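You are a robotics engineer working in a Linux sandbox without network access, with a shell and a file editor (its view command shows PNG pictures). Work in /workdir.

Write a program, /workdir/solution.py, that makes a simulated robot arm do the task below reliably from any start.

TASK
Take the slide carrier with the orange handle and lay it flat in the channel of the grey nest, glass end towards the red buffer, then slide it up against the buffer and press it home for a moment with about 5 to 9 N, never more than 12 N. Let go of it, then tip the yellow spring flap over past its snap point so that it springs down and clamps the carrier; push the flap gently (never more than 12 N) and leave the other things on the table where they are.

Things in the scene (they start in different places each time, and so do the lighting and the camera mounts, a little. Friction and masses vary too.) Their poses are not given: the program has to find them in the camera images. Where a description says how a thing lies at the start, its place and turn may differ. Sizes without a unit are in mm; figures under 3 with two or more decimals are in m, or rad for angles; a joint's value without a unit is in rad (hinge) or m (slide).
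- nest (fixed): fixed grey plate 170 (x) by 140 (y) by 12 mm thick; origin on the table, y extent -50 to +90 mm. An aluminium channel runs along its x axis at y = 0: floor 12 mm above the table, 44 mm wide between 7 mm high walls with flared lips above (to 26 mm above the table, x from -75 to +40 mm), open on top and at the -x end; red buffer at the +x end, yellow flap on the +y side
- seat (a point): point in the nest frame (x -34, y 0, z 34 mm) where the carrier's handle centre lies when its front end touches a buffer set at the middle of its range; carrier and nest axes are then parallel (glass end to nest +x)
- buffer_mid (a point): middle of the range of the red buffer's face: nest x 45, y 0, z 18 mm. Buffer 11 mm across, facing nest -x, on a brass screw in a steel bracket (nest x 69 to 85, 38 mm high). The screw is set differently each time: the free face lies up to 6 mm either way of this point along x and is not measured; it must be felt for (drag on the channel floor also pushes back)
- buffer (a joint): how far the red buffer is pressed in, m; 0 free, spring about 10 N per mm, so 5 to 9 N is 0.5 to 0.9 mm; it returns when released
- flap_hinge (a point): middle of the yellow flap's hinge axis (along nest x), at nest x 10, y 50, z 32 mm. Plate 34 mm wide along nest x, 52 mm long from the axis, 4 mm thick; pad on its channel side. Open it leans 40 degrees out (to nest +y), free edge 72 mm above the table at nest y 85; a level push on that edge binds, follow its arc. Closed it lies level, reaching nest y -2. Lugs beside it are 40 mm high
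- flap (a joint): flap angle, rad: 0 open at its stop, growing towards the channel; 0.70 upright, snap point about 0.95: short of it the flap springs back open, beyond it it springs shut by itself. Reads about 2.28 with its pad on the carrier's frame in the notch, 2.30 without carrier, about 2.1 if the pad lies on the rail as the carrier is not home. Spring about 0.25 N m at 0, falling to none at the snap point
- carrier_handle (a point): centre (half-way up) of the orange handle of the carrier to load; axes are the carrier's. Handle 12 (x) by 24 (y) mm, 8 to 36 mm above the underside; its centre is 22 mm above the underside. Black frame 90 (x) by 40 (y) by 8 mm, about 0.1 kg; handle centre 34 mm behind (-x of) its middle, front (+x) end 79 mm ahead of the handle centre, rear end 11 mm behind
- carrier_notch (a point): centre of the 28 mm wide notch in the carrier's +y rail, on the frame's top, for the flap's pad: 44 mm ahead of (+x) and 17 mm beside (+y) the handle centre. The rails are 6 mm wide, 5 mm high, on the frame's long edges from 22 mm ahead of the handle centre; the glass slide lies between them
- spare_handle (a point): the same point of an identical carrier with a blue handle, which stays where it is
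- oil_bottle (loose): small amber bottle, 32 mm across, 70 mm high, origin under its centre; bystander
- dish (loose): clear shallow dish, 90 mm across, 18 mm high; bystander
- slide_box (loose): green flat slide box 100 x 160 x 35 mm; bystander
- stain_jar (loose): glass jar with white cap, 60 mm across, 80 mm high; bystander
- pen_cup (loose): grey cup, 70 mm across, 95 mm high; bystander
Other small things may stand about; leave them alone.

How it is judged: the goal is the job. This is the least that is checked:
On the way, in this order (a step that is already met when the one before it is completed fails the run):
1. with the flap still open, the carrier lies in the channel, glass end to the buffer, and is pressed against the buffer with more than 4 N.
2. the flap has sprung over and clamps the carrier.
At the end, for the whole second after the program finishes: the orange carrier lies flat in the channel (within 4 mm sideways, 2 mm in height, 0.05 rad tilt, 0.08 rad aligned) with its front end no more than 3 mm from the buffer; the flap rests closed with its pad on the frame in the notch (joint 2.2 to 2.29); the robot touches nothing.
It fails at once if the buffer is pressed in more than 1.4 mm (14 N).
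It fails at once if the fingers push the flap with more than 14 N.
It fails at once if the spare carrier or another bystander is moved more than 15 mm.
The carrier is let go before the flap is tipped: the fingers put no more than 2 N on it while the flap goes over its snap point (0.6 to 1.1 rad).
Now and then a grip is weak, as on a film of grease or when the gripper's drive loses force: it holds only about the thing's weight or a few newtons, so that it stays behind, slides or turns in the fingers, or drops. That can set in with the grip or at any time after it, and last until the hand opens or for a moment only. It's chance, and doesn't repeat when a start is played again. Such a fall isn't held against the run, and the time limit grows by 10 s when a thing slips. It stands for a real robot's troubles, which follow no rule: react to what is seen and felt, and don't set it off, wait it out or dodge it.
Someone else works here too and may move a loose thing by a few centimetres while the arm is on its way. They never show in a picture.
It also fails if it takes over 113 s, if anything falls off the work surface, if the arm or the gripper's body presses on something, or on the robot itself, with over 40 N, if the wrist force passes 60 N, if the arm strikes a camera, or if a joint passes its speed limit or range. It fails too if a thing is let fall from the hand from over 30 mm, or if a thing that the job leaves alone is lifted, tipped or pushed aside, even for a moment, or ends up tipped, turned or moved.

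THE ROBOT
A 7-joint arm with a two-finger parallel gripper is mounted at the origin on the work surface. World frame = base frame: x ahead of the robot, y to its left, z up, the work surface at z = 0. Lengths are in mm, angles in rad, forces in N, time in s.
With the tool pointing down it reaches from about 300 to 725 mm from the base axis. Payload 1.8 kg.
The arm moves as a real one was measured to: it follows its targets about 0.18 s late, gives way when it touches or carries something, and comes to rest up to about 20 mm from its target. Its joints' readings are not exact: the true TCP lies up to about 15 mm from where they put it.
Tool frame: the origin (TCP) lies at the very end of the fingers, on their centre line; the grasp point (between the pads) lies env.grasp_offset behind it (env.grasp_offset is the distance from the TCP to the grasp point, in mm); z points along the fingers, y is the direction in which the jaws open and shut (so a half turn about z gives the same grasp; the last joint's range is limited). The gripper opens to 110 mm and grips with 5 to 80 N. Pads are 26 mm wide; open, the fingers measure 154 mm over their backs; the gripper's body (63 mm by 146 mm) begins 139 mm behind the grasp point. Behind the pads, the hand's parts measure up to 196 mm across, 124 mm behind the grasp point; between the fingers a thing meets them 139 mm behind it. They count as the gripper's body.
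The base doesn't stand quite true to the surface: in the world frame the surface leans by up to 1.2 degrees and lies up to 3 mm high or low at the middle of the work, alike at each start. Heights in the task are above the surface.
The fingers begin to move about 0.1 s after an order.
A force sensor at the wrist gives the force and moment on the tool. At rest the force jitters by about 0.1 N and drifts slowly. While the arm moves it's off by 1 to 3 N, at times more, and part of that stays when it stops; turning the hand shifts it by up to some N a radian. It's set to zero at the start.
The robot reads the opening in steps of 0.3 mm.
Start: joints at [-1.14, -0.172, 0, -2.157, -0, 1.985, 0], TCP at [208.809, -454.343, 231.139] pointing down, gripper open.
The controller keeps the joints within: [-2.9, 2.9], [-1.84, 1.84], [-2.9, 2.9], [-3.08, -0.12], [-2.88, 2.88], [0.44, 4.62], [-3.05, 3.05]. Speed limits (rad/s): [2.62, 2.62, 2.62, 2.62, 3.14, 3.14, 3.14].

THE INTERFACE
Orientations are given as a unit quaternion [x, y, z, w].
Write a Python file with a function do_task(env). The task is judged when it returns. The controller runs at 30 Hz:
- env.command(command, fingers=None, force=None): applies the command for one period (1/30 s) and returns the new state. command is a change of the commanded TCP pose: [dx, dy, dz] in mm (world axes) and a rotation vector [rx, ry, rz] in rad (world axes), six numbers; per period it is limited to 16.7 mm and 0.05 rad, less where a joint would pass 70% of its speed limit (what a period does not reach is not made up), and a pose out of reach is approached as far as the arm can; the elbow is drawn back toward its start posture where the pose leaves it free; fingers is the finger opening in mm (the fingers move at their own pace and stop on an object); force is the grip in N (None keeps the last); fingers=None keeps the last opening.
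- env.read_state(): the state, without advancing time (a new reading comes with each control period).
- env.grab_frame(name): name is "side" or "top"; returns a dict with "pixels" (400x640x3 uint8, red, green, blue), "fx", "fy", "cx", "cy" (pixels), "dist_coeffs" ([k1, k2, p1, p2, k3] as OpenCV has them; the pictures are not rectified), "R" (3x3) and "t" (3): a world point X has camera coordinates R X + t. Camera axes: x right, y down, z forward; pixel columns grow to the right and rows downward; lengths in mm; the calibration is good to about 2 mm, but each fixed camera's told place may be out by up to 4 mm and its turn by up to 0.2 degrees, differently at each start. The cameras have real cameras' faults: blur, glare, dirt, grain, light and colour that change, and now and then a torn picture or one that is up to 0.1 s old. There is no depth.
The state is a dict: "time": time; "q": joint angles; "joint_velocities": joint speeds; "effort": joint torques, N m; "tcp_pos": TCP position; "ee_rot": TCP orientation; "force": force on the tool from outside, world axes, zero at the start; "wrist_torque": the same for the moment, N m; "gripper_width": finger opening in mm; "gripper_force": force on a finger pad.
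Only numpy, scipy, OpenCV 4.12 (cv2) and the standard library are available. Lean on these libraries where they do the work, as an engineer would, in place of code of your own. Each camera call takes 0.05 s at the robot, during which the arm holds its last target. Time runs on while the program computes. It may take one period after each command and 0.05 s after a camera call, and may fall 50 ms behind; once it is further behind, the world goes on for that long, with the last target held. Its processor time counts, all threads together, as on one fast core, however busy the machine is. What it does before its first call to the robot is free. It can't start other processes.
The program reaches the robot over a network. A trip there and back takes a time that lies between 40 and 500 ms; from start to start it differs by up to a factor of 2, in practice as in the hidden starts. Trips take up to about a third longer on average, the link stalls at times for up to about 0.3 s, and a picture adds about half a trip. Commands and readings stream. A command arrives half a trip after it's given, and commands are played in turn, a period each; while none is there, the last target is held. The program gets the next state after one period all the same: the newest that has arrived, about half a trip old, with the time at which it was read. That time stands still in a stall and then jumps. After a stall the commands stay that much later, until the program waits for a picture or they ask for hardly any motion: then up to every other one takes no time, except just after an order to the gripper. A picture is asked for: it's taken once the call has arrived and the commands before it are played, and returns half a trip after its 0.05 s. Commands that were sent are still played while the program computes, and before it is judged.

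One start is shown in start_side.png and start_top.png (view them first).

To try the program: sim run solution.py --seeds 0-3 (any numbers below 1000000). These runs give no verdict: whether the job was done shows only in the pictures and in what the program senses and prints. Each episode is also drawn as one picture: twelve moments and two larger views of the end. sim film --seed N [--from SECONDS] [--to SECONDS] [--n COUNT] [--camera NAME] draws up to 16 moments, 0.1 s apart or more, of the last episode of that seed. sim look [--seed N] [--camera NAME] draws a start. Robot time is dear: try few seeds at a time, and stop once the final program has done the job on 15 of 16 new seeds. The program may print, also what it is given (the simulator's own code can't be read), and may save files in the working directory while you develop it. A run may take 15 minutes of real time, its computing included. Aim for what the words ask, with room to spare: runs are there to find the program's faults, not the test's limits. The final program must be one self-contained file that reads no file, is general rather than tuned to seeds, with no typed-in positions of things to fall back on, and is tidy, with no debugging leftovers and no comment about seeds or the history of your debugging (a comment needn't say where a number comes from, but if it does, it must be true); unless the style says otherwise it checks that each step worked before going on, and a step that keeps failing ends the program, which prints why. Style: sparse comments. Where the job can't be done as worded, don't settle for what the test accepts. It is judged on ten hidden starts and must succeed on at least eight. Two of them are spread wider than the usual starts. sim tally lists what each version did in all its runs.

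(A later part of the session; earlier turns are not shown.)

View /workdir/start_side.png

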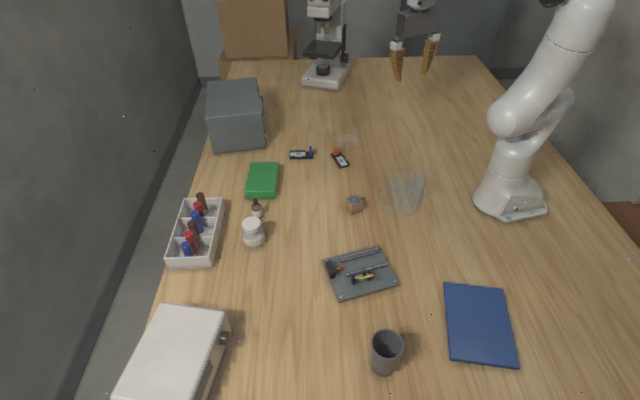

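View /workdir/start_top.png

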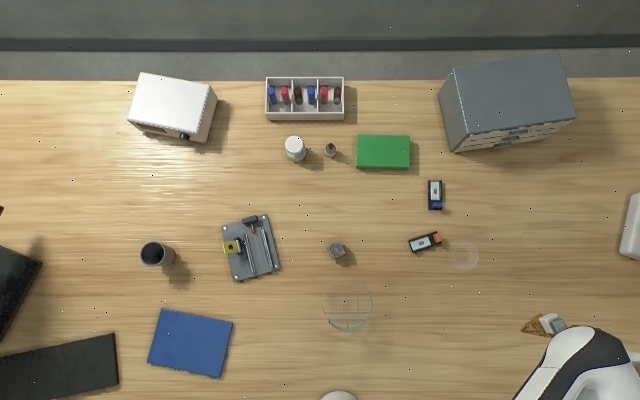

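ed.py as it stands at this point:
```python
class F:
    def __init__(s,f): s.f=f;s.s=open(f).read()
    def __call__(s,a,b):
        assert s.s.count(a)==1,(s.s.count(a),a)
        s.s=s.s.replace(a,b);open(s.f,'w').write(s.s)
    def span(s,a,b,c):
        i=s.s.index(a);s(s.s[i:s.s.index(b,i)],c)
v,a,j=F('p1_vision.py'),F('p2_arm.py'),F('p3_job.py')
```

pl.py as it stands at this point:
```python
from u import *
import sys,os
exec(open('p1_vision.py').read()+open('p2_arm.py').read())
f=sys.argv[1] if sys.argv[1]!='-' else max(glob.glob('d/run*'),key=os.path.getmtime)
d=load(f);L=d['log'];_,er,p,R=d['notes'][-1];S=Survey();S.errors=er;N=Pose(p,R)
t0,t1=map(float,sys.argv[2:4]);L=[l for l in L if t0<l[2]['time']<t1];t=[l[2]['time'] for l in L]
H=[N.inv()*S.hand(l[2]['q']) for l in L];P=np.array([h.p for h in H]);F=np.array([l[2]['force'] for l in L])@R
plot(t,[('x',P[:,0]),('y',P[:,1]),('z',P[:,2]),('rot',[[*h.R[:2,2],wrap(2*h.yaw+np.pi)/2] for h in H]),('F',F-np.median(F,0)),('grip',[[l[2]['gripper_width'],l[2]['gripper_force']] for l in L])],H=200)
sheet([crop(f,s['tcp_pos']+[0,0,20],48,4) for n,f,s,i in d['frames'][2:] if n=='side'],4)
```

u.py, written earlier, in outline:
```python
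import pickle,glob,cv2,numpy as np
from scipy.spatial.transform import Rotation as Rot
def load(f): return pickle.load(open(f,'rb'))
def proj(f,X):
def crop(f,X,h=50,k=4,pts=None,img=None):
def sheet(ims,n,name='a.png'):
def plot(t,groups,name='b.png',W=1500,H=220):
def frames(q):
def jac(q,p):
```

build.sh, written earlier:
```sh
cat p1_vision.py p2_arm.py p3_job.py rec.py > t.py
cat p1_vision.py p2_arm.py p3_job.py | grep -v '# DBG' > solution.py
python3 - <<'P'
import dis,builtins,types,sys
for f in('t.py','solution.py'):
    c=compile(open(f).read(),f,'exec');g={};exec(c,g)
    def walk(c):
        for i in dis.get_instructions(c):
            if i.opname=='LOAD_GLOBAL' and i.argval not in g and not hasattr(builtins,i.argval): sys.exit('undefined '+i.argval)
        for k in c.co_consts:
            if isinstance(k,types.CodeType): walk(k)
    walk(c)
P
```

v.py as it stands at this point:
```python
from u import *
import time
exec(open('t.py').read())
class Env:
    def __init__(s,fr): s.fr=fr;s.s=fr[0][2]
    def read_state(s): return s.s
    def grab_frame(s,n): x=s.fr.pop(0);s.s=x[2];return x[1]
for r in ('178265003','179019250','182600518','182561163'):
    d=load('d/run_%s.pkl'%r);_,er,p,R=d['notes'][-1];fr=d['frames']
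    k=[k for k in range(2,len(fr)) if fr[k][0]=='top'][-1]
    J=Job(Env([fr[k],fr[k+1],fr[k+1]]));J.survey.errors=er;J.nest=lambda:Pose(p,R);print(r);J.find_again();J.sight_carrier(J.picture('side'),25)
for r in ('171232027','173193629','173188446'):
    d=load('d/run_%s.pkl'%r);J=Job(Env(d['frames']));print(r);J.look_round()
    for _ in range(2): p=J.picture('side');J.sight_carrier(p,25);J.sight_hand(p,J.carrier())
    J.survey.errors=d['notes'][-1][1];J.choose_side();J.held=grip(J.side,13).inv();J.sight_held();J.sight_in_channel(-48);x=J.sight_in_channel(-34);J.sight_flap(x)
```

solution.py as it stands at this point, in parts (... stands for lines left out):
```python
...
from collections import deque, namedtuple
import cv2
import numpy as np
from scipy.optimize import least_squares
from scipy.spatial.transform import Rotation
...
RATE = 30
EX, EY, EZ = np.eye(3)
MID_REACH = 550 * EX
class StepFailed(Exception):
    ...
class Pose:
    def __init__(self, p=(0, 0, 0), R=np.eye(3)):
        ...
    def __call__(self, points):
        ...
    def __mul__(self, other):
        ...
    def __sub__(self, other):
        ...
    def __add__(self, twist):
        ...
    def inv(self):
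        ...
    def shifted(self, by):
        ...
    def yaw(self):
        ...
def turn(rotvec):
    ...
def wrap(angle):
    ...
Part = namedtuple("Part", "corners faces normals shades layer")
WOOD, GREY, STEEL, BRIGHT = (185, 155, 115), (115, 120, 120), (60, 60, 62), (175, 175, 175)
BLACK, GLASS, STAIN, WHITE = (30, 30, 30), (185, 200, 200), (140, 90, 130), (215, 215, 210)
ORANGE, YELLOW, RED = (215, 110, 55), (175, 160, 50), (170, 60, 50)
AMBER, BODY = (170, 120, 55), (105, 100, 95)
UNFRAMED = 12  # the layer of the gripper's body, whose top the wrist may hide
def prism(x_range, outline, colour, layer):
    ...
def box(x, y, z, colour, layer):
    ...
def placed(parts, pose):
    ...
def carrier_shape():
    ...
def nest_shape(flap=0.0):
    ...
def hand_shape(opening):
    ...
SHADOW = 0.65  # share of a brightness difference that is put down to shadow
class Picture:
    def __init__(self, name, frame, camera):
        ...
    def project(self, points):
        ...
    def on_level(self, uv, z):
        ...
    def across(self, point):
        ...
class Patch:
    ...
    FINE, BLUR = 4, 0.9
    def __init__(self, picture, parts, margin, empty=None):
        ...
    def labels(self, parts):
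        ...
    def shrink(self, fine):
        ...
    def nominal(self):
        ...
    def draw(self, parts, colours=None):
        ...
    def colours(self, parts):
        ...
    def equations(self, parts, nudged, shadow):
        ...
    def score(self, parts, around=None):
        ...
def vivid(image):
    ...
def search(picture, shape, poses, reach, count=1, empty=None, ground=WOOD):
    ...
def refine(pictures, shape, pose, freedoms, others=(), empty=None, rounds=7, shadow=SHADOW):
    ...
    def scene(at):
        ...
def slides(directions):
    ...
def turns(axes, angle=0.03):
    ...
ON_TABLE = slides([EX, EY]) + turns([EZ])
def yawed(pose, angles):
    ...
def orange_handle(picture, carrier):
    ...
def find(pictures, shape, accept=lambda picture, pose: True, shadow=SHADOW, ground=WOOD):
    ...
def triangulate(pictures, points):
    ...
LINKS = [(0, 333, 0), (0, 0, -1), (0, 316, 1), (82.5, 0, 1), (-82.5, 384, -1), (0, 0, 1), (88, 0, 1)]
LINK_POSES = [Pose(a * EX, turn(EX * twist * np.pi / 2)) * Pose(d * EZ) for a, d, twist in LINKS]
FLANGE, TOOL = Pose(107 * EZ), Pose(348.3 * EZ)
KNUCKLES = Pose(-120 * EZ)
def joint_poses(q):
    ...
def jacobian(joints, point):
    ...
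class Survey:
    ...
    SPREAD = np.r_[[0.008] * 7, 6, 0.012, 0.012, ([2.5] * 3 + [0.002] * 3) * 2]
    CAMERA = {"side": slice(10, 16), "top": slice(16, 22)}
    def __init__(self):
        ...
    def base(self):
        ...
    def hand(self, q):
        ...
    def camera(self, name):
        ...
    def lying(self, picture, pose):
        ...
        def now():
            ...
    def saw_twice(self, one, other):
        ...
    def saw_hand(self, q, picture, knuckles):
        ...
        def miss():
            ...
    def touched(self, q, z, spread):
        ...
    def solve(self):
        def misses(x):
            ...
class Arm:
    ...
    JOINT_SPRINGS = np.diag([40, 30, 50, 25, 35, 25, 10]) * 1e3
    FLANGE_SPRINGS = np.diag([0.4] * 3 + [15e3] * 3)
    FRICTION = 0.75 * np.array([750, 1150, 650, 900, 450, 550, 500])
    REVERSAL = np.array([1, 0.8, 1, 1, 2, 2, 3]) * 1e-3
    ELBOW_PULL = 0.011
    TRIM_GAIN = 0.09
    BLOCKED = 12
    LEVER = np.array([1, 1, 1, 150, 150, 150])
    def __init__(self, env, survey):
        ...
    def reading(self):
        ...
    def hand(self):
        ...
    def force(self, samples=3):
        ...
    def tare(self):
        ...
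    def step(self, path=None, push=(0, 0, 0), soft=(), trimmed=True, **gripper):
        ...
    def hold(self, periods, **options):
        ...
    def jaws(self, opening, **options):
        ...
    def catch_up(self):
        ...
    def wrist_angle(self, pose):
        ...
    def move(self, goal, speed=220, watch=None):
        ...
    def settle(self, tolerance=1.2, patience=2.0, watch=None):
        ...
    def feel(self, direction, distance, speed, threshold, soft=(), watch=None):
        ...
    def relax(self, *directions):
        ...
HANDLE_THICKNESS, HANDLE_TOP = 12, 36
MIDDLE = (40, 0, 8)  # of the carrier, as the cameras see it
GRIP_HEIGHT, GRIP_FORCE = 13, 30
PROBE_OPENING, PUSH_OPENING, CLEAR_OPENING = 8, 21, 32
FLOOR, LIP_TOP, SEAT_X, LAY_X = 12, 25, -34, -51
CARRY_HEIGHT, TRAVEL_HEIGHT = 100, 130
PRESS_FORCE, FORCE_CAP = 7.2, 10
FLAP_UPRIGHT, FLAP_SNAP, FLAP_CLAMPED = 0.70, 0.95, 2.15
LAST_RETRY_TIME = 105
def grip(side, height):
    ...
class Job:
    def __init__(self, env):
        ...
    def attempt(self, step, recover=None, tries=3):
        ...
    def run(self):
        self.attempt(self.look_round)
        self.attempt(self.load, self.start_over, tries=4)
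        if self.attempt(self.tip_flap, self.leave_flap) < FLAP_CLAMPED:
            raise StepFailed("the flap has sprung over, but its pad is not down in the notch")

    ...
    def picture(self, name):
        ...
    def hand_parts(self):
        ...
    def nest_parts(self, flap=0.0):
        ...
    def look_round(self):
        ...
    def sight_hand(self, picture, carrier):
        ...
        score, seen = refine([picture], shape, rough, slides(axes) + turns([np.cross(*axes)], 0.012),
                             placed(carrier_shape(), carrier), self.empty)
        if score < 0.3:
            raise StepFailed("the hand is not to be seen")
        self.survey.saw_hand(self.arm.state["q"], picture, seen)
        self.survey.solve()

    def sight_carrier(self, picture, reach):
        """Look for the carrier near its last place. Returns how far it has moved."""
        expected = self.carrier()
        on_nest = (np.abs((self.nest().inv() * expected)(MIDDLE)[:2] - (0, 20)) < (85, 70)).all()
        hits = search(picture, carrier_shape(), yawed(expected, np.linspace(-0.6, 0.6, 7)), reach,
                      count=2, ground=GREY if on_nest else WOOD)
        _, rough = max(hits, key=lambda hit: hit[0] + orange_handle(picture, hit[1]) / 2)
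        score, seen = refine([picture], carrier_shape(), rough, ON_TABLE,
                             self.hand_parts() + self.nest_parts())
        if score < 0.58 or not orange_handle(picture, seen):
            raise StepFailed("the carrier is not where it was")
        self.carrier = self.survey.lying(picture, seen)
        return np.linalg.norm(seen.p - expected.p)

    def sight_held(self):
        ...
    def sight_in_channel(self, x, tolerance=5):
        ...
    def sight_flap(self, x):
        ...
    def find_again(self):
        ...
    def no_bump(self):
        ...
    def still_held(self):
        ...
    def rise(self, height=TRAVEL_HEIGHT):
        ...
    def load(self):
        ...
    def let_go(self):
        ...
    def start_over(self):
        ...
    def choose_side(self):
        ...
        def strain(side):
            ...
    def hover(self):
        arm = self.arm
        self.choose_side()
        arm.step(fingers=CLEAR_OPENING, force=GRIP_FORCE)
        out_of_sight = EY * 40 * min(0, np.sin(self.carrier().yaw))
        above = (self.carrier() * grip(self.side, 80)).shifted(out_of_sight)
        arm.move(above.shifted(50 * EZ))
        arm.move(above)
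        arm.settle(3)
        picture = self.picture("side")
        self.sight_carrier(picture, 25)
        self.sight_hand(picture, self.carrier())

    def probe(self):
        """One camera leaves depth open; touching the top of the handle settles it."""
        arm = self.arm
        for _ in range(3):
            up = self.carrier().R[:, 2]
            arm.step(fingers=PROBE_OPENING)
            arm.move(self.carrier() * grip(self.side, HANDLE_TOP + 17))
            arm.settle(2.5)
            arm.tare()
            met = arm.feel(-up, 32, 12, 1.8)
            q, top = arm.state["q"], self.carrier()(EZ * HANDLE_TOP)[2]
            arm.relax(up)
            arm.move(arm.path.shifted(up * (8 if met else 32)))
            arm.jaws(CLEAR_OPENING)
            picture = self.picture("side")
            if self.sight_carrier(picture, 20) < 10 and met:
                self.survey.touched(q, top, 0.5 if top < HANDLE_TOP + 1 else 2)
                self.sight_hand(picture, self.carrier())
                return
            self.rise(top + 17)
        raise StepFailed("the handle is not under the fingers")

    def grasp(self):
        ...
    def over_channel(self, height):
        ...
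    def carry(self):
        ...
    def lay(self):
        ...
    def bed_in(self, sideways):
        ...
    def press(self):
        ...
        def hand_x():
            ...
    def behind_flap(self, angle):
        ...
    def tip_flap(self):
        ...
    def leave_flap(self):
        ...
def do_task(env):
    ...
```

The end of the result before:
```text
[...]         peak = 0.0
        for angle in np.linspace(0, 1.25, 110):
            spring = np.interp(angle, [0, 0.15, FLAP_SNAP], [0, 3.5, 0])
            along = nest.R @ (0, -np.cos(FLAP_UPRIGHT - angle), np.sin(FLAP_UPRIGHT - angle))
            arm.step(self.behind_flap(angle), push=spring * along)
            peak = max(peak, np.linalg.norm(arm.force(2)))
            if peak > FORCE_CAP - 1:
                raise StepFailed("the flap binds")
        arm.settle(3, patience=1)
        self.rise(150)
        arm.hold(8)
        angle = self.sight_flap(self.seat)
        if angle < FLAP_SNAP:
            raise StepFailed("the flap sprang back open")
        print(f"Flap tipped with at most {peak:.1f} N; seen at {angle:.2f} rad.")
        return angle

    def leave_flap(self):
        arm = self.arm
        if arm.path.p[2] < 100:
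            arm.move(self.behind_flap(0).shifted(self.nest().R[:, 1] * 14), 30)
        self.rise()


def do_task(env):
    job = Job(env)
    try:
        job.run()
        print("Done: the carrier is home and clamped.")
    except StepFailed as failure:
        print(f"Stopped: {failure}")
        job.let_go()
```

```bash
cd /workdir; python3 - <<'E'
from ed import *
j("def sight_hand(self, picture, carrier):","def sight_hand(self, picture, carrier, reach=9):")
j("search(picture, shape, [expected], 9,","search(picture, shape, [expected], reach,")
j('''        if score < 0.3:
            raise StepFailed("the hand is not to be seen")
        self.survey.saw_hand(self.arm.state["q"], picture, seen)
''','''        if score > 0.3:
            self.survey.saw_hand(self.arm.state["q"], picture, seen)
            self.hand_seen = True
''')
j("self.sight_hand(picture, seen)","self.sight_hand(picture, seen, reach=3)")
j("        self.side = 1\n","        self.side = 1\n        self.hand_seen = False\n")
j('''        handle = self.carrier() * Pose(-2''','''        if not self.hand_seen:
            raise StepFailed("the hand is not to be seen")
        handle = self.carrier() * Pose(-2''')
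j("wherever and however it has come to rest","also where it has come to rest raised or tilted")
j("\n\n    def dbg","\n    def dbg")
a("BLOCKED = 12","BLOCKED = 16")
a('''        self.trim, self.skew, self.direction = np.zeros(6), np.zeros(6), np.zeros(7)
''','''        self.trim = np.zeros(6)
        self.skew = np.zeros(6)  # from the true hand to its reading
        self.direction = np.zeros(7)  # the way each joint was last sent
''')
a("        self.lag, self.fresh = 14, True\n","        self.lag = 14  # periods from a command to its effect being read\n        self.fresh = True\n")
E
sh build.sh && sim run solution.py --seeds 100-103
```

```text
seed 100: ran (55.33 s, 2.85 s of it while the program computed)
  peaks (forces smoothed over 0.04 s; joint_speed as a share of its limit): {'wrist_N': 7.28, 'joint_speed': 0.53}
  printed:
    Pressed home with 7.2 N; handle felt at nest x -28.8, seen at -28.7.
    Flap tipped with at most 5.5 N; seen at 2.24 rad.
    Done: the carrier is home and clamped.
seed 101: ran (52.7 s, 2.96 s of it while the program computed)
  peaks (forces smoothed over 0.04 s; joint_speed as a share of its limit): {'wrist_N': 7.3, 'joint_speed': 0.28}
  printed:
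    Pressed home with 7.0 N; handle felt at nest x -34.9, seen at -36.0.
    Flap tipped with at most 5.7 N; seen at 2.32 rad.
    Done: the carrier is home and clamped.
seed 102: ran (54.76 s, 2.98 s of it while the program computed)
  peaks (forces smoothed over 0.04 s; joint_speed as a share of its limit): {'wrist_N': 7.43, 'joint_speed': 0.26}; upsets: ['carrier was moved 26 mm at 5.2 s']
  printed:
    Pressed home with 7.0 N; handle felt at nest x -31.5, seen at -31.6.
    Flap tipped with at most 5.9 N; seen at 2.24 rad.
    Done: the carrier is home and clamped.
seed 103: ran (61.86 s, 2.97 s of it while the program computed)
  peaks (forces smoothed over 0.04 s; joint_speed as a share of its limit): {'wrist_N': 7.46, 'joint_speed': 0.26}; upsets: ['carrier was moved 18 mm at 4.6 s']
  printed:
    Pressed home with 7.0 N; handle felt at nest x -29.4, seen at -30.1.
    Flap tipped with at most 5.6 N; seen at 2.24 rad.
    Done: the carrier is home and clamped.
seed 100 drawn, picture: /workdir/pics/film_29_100.png
seed 101 drawn, picture: /workdir/pics/film_29_101.png
seed 102 drawn, picture: /workdir/pics/film_29_102.png
seed 103 drawn, picture: /workdir/pics/film_29_103.png
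4 run
```

```bash
cd /workdir; sim run solution.py --seeds 104-109
```

```text
seed 104: ran (60.77 s, 3.07 s of it while the program computed)
  peaks (forces smoothed over 0.04 s; joint_speed as a share of its limit): {'wrist_N': 7.33, 'joint_speed': 0.25}
  printed:
    Pressed home with 7.0 N; handle felt at nest x -34.2, seen at -35.1.
    Flap tipped with at most 5.7 N; seen at 2.24 rad.
    Done: the carrier is home and clamped.
seed 105: ran (55.51 s, 3.11 s of it while the program computed)
  peaks (forces smoothed over 0.04 s; joint_speed as a share of its limit): {'wrist_N': 7.35, 'joint_speed': 0.4}; upsets: ['carrier was moved 29 mm at 4.7 s']
  printed:
    Pressed home with 7.1 N; handle felt at nest x -34.8, seen at -36.1.
    Flap tipped with at most 6.0 N; seen at 2.24 rad.
    Done: the carrier is home and clamped.
seed 106: ran (56.99 s, 3.07 s of it while the program computed)
  peaks (forces smoothed over 0.04 s; joint_speed as a share of its limit): {'wrist_N': 7.43, 'joint_speed': 0.46}
  printed:
    Pressed home with 7.3 N; handle felt at nest x -27.2, seen at -27.5.
    Flap tipped with at most 6.2 N; seen at 2.26 rad.
    Done: the carrier is home and clamped.
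seed 107: ran (56.04 s, 2.93 s of it while the program computed)
  peaks (forces smoothed over 0.04 s; joint_speed as a share of its limit): {'wrist_N': 7.78, 'joint_speed': 0.2}
  printed:
    Pressed home with 7.4 N; handle felt at nest x -33.6, seen at -35.0.
    Flap tipped with at most 5.4 N; seen at 2.22 rad.
    Done: the carrier is home and clamped.
seed 108: ran (105.77 s, 7.89 s of it while the program computed)
  peaks (forces smoothed over 0.04 s; joint_speed as a share of its limit): {'wrist_N': 5.44, 'joint_speed': 0.23}; upsets: ['carrier was moved 27 mm at 4.3 s']
  printed:
    Trying again: the handle is not under the fingers
    Trying again: the handle is not under the fingers
    Trying again: the handle is not under the fingers
    Stopped: the handle is not under the fingers
seed 109: ran (60.28 s, 2.94 s of it while the program computed)
  peaks (forces smoothed over 0.04 s; joint_speed as a share of its limit): {'wrist_N': 7.57, 'joint_speed': 0.3}
  printed:
    Pressed home with 7.1 N; handle felt at nest x -31.3, seen at -32.3.
    Flap tipped with at most 5.2 N; seen at 2.20 rad.
    Done: the carrier is home and clamped.
seed 104 drawn, picture: /workdir/pics/film_35_104.png
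seed 105 drawn, picture: /workdir/pics/film_35_105.png
seed 106 drawn, picture: /workdir/pics/film_35_106.png
seed 107 drawn, picture: /workdir/pics/film_35_107.png
seed 108 drawn, picture: /workdir/pics/film_35_108.png
seed 109 drawn, picture: /workdir/pics/film_35_109.png
6 run
```

```bash
cd /workdir; sed 's/self.start_over, tries=4/self.start_over, tries=1/' t.py > ti.py; sim run ti.py --seeds 108; python3 pl.py - 7 30
```

View /workdir/a.png

View /workdir/b.png

```text
seed 108: ran (27.8 s, 2.65 s of it while the program computed)
  peaks (forces smoothed over 0.04 s; joint_speed as a share of its limit): {'wrist_N': 5.23, 'joint_speed': 0.23}; upsets: ['carrier was moved 27 mm at 4.3 s']
  printed:
    0.7 nest [  0.7  575.19 186.29  -0.09] [  0.81 577.57 192.07  -0.1 ]
    0.7 carrier [   0.92  529.91 -250.6     0.34] [   0.89  533.2  -237.52    0.32]
    7.6 carrier 0.76 [  8.6  -85.26  -0.14]
    7.6 hand 0.85 [ 2.92 -7.45] 1.45
    11.7 touch True [ 0.83 -0.08 36.12]
    13.2 carrier 0.91 [-23.29  62.67   0.15]
    17.5 touch True [-0.45  0.51 35.89]
    19.0 carrier 0.83 [ 22.68 -63.51  -0.14]
    23.6 touch True [ 1.1  -0.75 36.18]
    25.0 carrier 0.91 [-22.71  64.01   0.13]
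    Stopped: the handle is not under the fingers
    26.2 errors [ 0.23  0.68  0.2  -0.72 -0.05 -0.32 -0.07  0.07 -0.74 -0.02] 13
    d/run_188543149.pkl t=26.2
seed 108 drawn, picture: /workdir/pics/film_36_108.png
1 run
```

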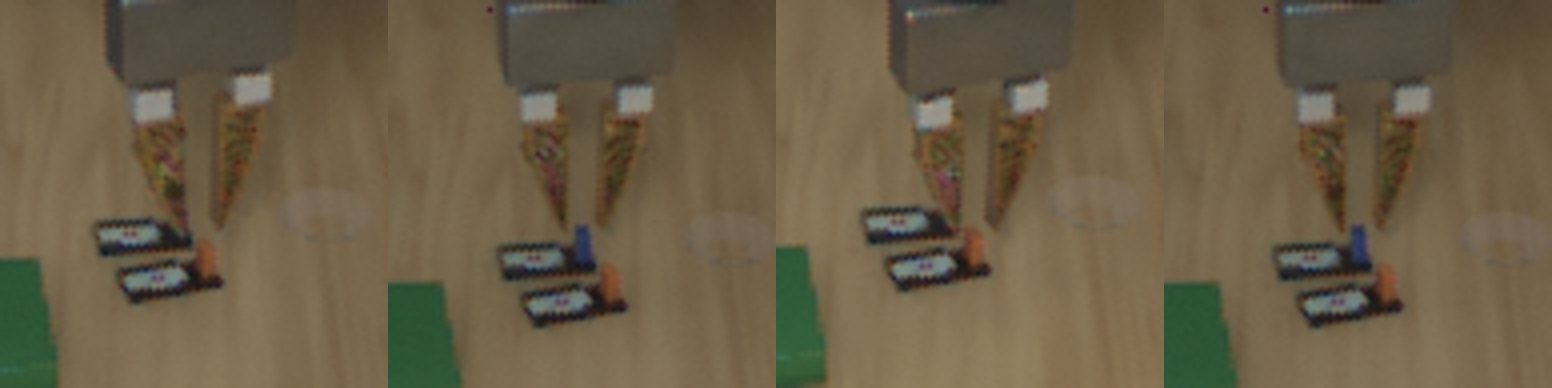

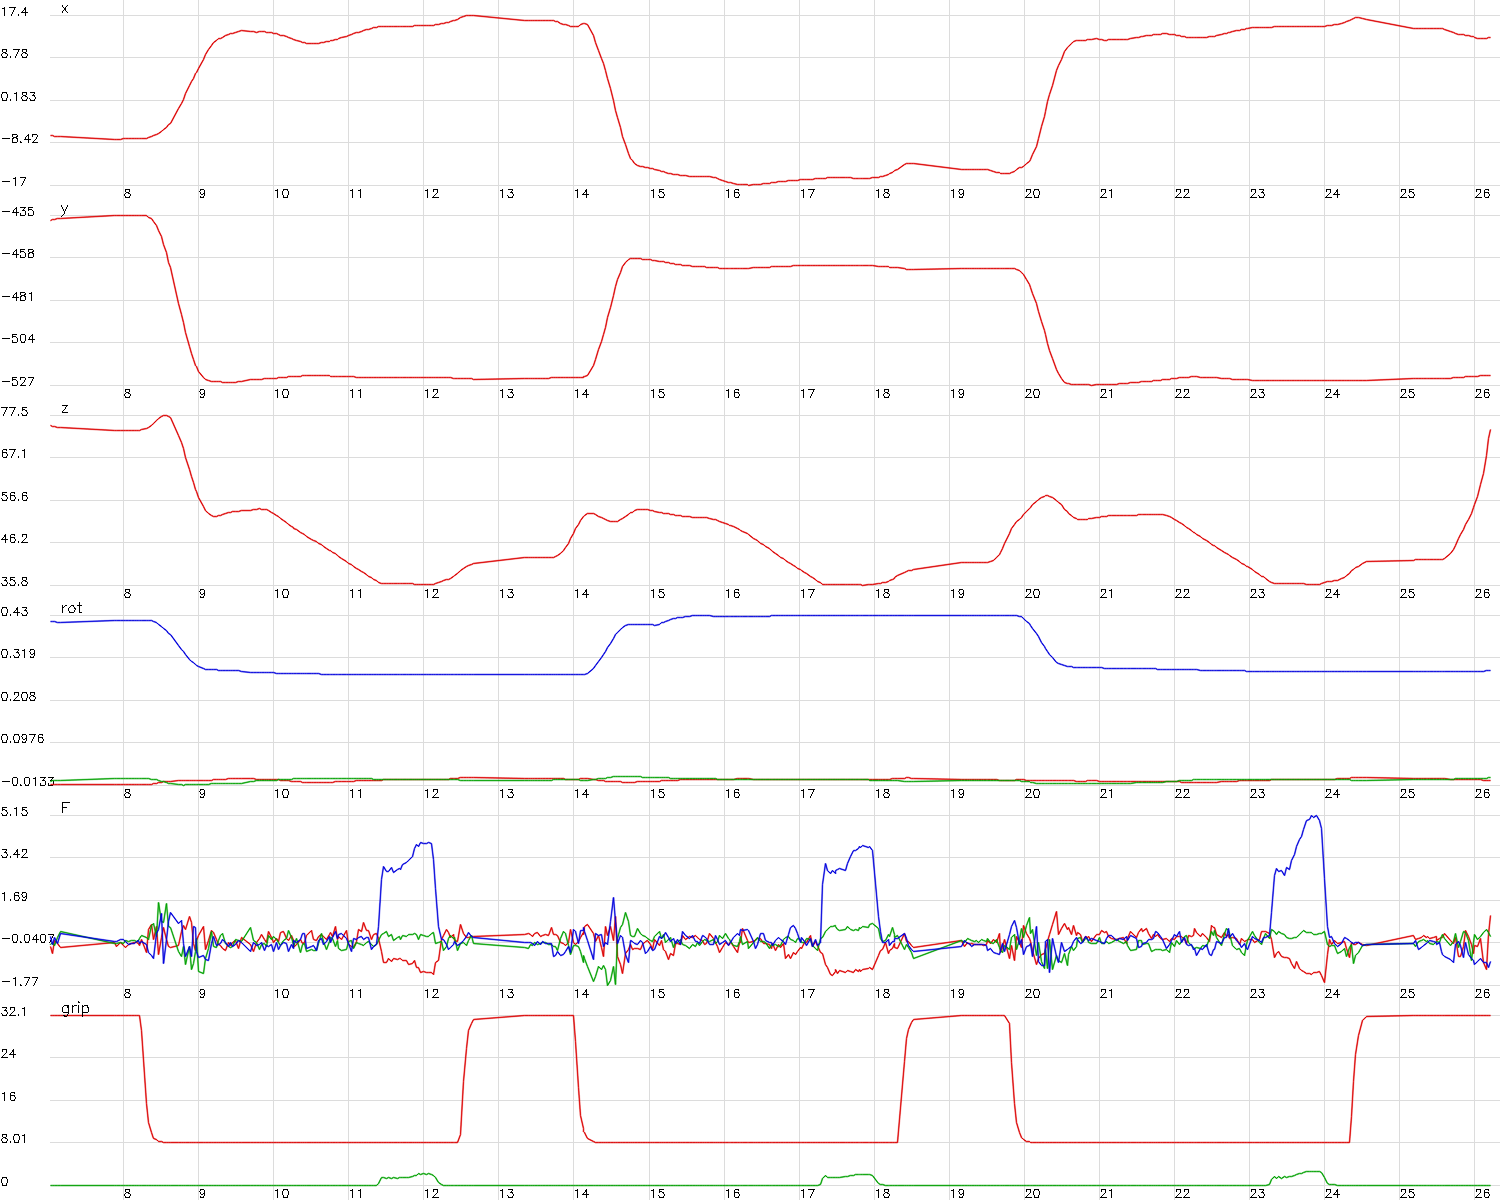

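```bash
cd /workdir; python3 - <<'E'
from ed import *
j("count=2, ground=GREY","count=3, ground=GREY")
j("""        _, rough = max(hits, key=lambda hit: hit[0] + orange_handle(picture, hit[1]) / 2)
""","""
        # An amber finger in front of the spare's handle passes for orange, so nearness counts too.
        def merit(hit):
            return hit[0] + orange_handle(picture, hit[1]) / 2 - np.linalg.norm(hit[1].p - expected.p) / 130
        _, rough = max(hits, key=merit)
""")
j("""        if score < 0.58 or not""","""        moved = np.linalg.norm(seen.p - expected.p)
        if score < 0.58 or moved > 45 or not""")
j("        return np.linalg.norm(seen.p - expected.p)\n","        return moved\n")
j("def sight_carrier(self, picture, reach):","def sight_carrier(self, picture):");j("7)), reach,","7)), 16,")
j("sight_carrier(picture, 25)","sight_carrier(picture)");j("sight_carrier(picture, 20)","sight_carrier(picture)")
E
sh build.sh; cat > v.py <<'E'
from u import *
exec(open('t.py').read())
class Env:
    def __init__(s,fr): s.fr=fr;s.s=fr[0][2]
    def read_state(s): return s.s
    def grab_frame(s,n): x=s.fr.pop(0);s.s=x[2];return x[1]
Job.dbg=lambda s,*a: print(' ',round(a[1],2),a[2],end='') if a[0]=='carrier' and np.ndim(a[1])==0 else None
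for r in ['188543149','162051067','171232027','171248127','171271533','173188446','173193629','173244152','173228137','173558349','182600518','182561163','182050576']:
    d=load('d/run_%s.pkl'%r);e=Env(d['frames']);J=Job(e);print('\n',r,end='');J.look_round()
    for _ in range(4 if r=='188543149' else 2): J.sight_carrier(J.picture('side'))
    while e.fr and e.fr[0][0]!='top': e.fr.pop(0)
    if e.fr:
        J.find_again()
        for _ in range(2): J.sight_carrier(J.picture('side'))
E
OMP_NUM_THREADS=1 python3 v.py
```

```text

 188543149  0.91 [-14.66 -22.04   0.01]  0.91 [-0.23 -0.21 -0.  ]  0.92 [ 0.59 -0.74  0.03]  0.91 [-0.46  0.53 -0.02]
 162051067  0.96 [ 0.05  0.13 -0.01]  0.93 [-0.08 -0.56  0.  ]
 171232027  0.82 [-0.02  0.04 -0.  ]  0.6 [-0.08 -3.29  0.01]
 171248127  0.93 [17.08 -9.86  0.02]  0.93 [ 0.5  -0.46  0.01]
 171271533  0.94 [-12.27  20.8    0.  ]  0.93 [ 0.56 -0.84 -0.02]
 173188446  0.95 [-0.33  0.56 -0.  ]  0.94 [ 0.65 -1.3   0.02]
 173193629  0.9 [ 0.27 -0.59  0.  ]  0.86 [ 0.15 -0.34 -0.  ]
 173244152  0.91 [ 0.29  0.65 -0.  ]  0.89 [ 0.64 -0.29  0.01]
 173228137  0.95 [ 0.09  0.21 -0.  ]  0.93 [ 0.49 -0.1   0.01]
 173558349  0.94 [ 8.61 13.33  0.02]  0.91 [ 0.03 -0.15 -0.01]
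 182600518  0.9 [-18.82 -11.28   0.01]  0.88 [ 0.26 -0.69  0.02]  0.78 [ 0.12 -0.27  0.01]  0.76 [ 0.27 -0.96  0.03]
 182561163  0.89 [ 0.3   1.16 -0.02]  0.87 [ 0.06 -0.68  0.01]  0.87 [ 0.06  0.36 -0.  ]  0.87 [ 0.31  0.37 -0.01]
 182050576  0.93 [17.19 -9.98  0.02]  0.92 [ 0.43 -0.34  0.01]  0.79 [ 0.47 -0.84  0.  ]  0.79 [-0.24 -0.74  0.02]
```

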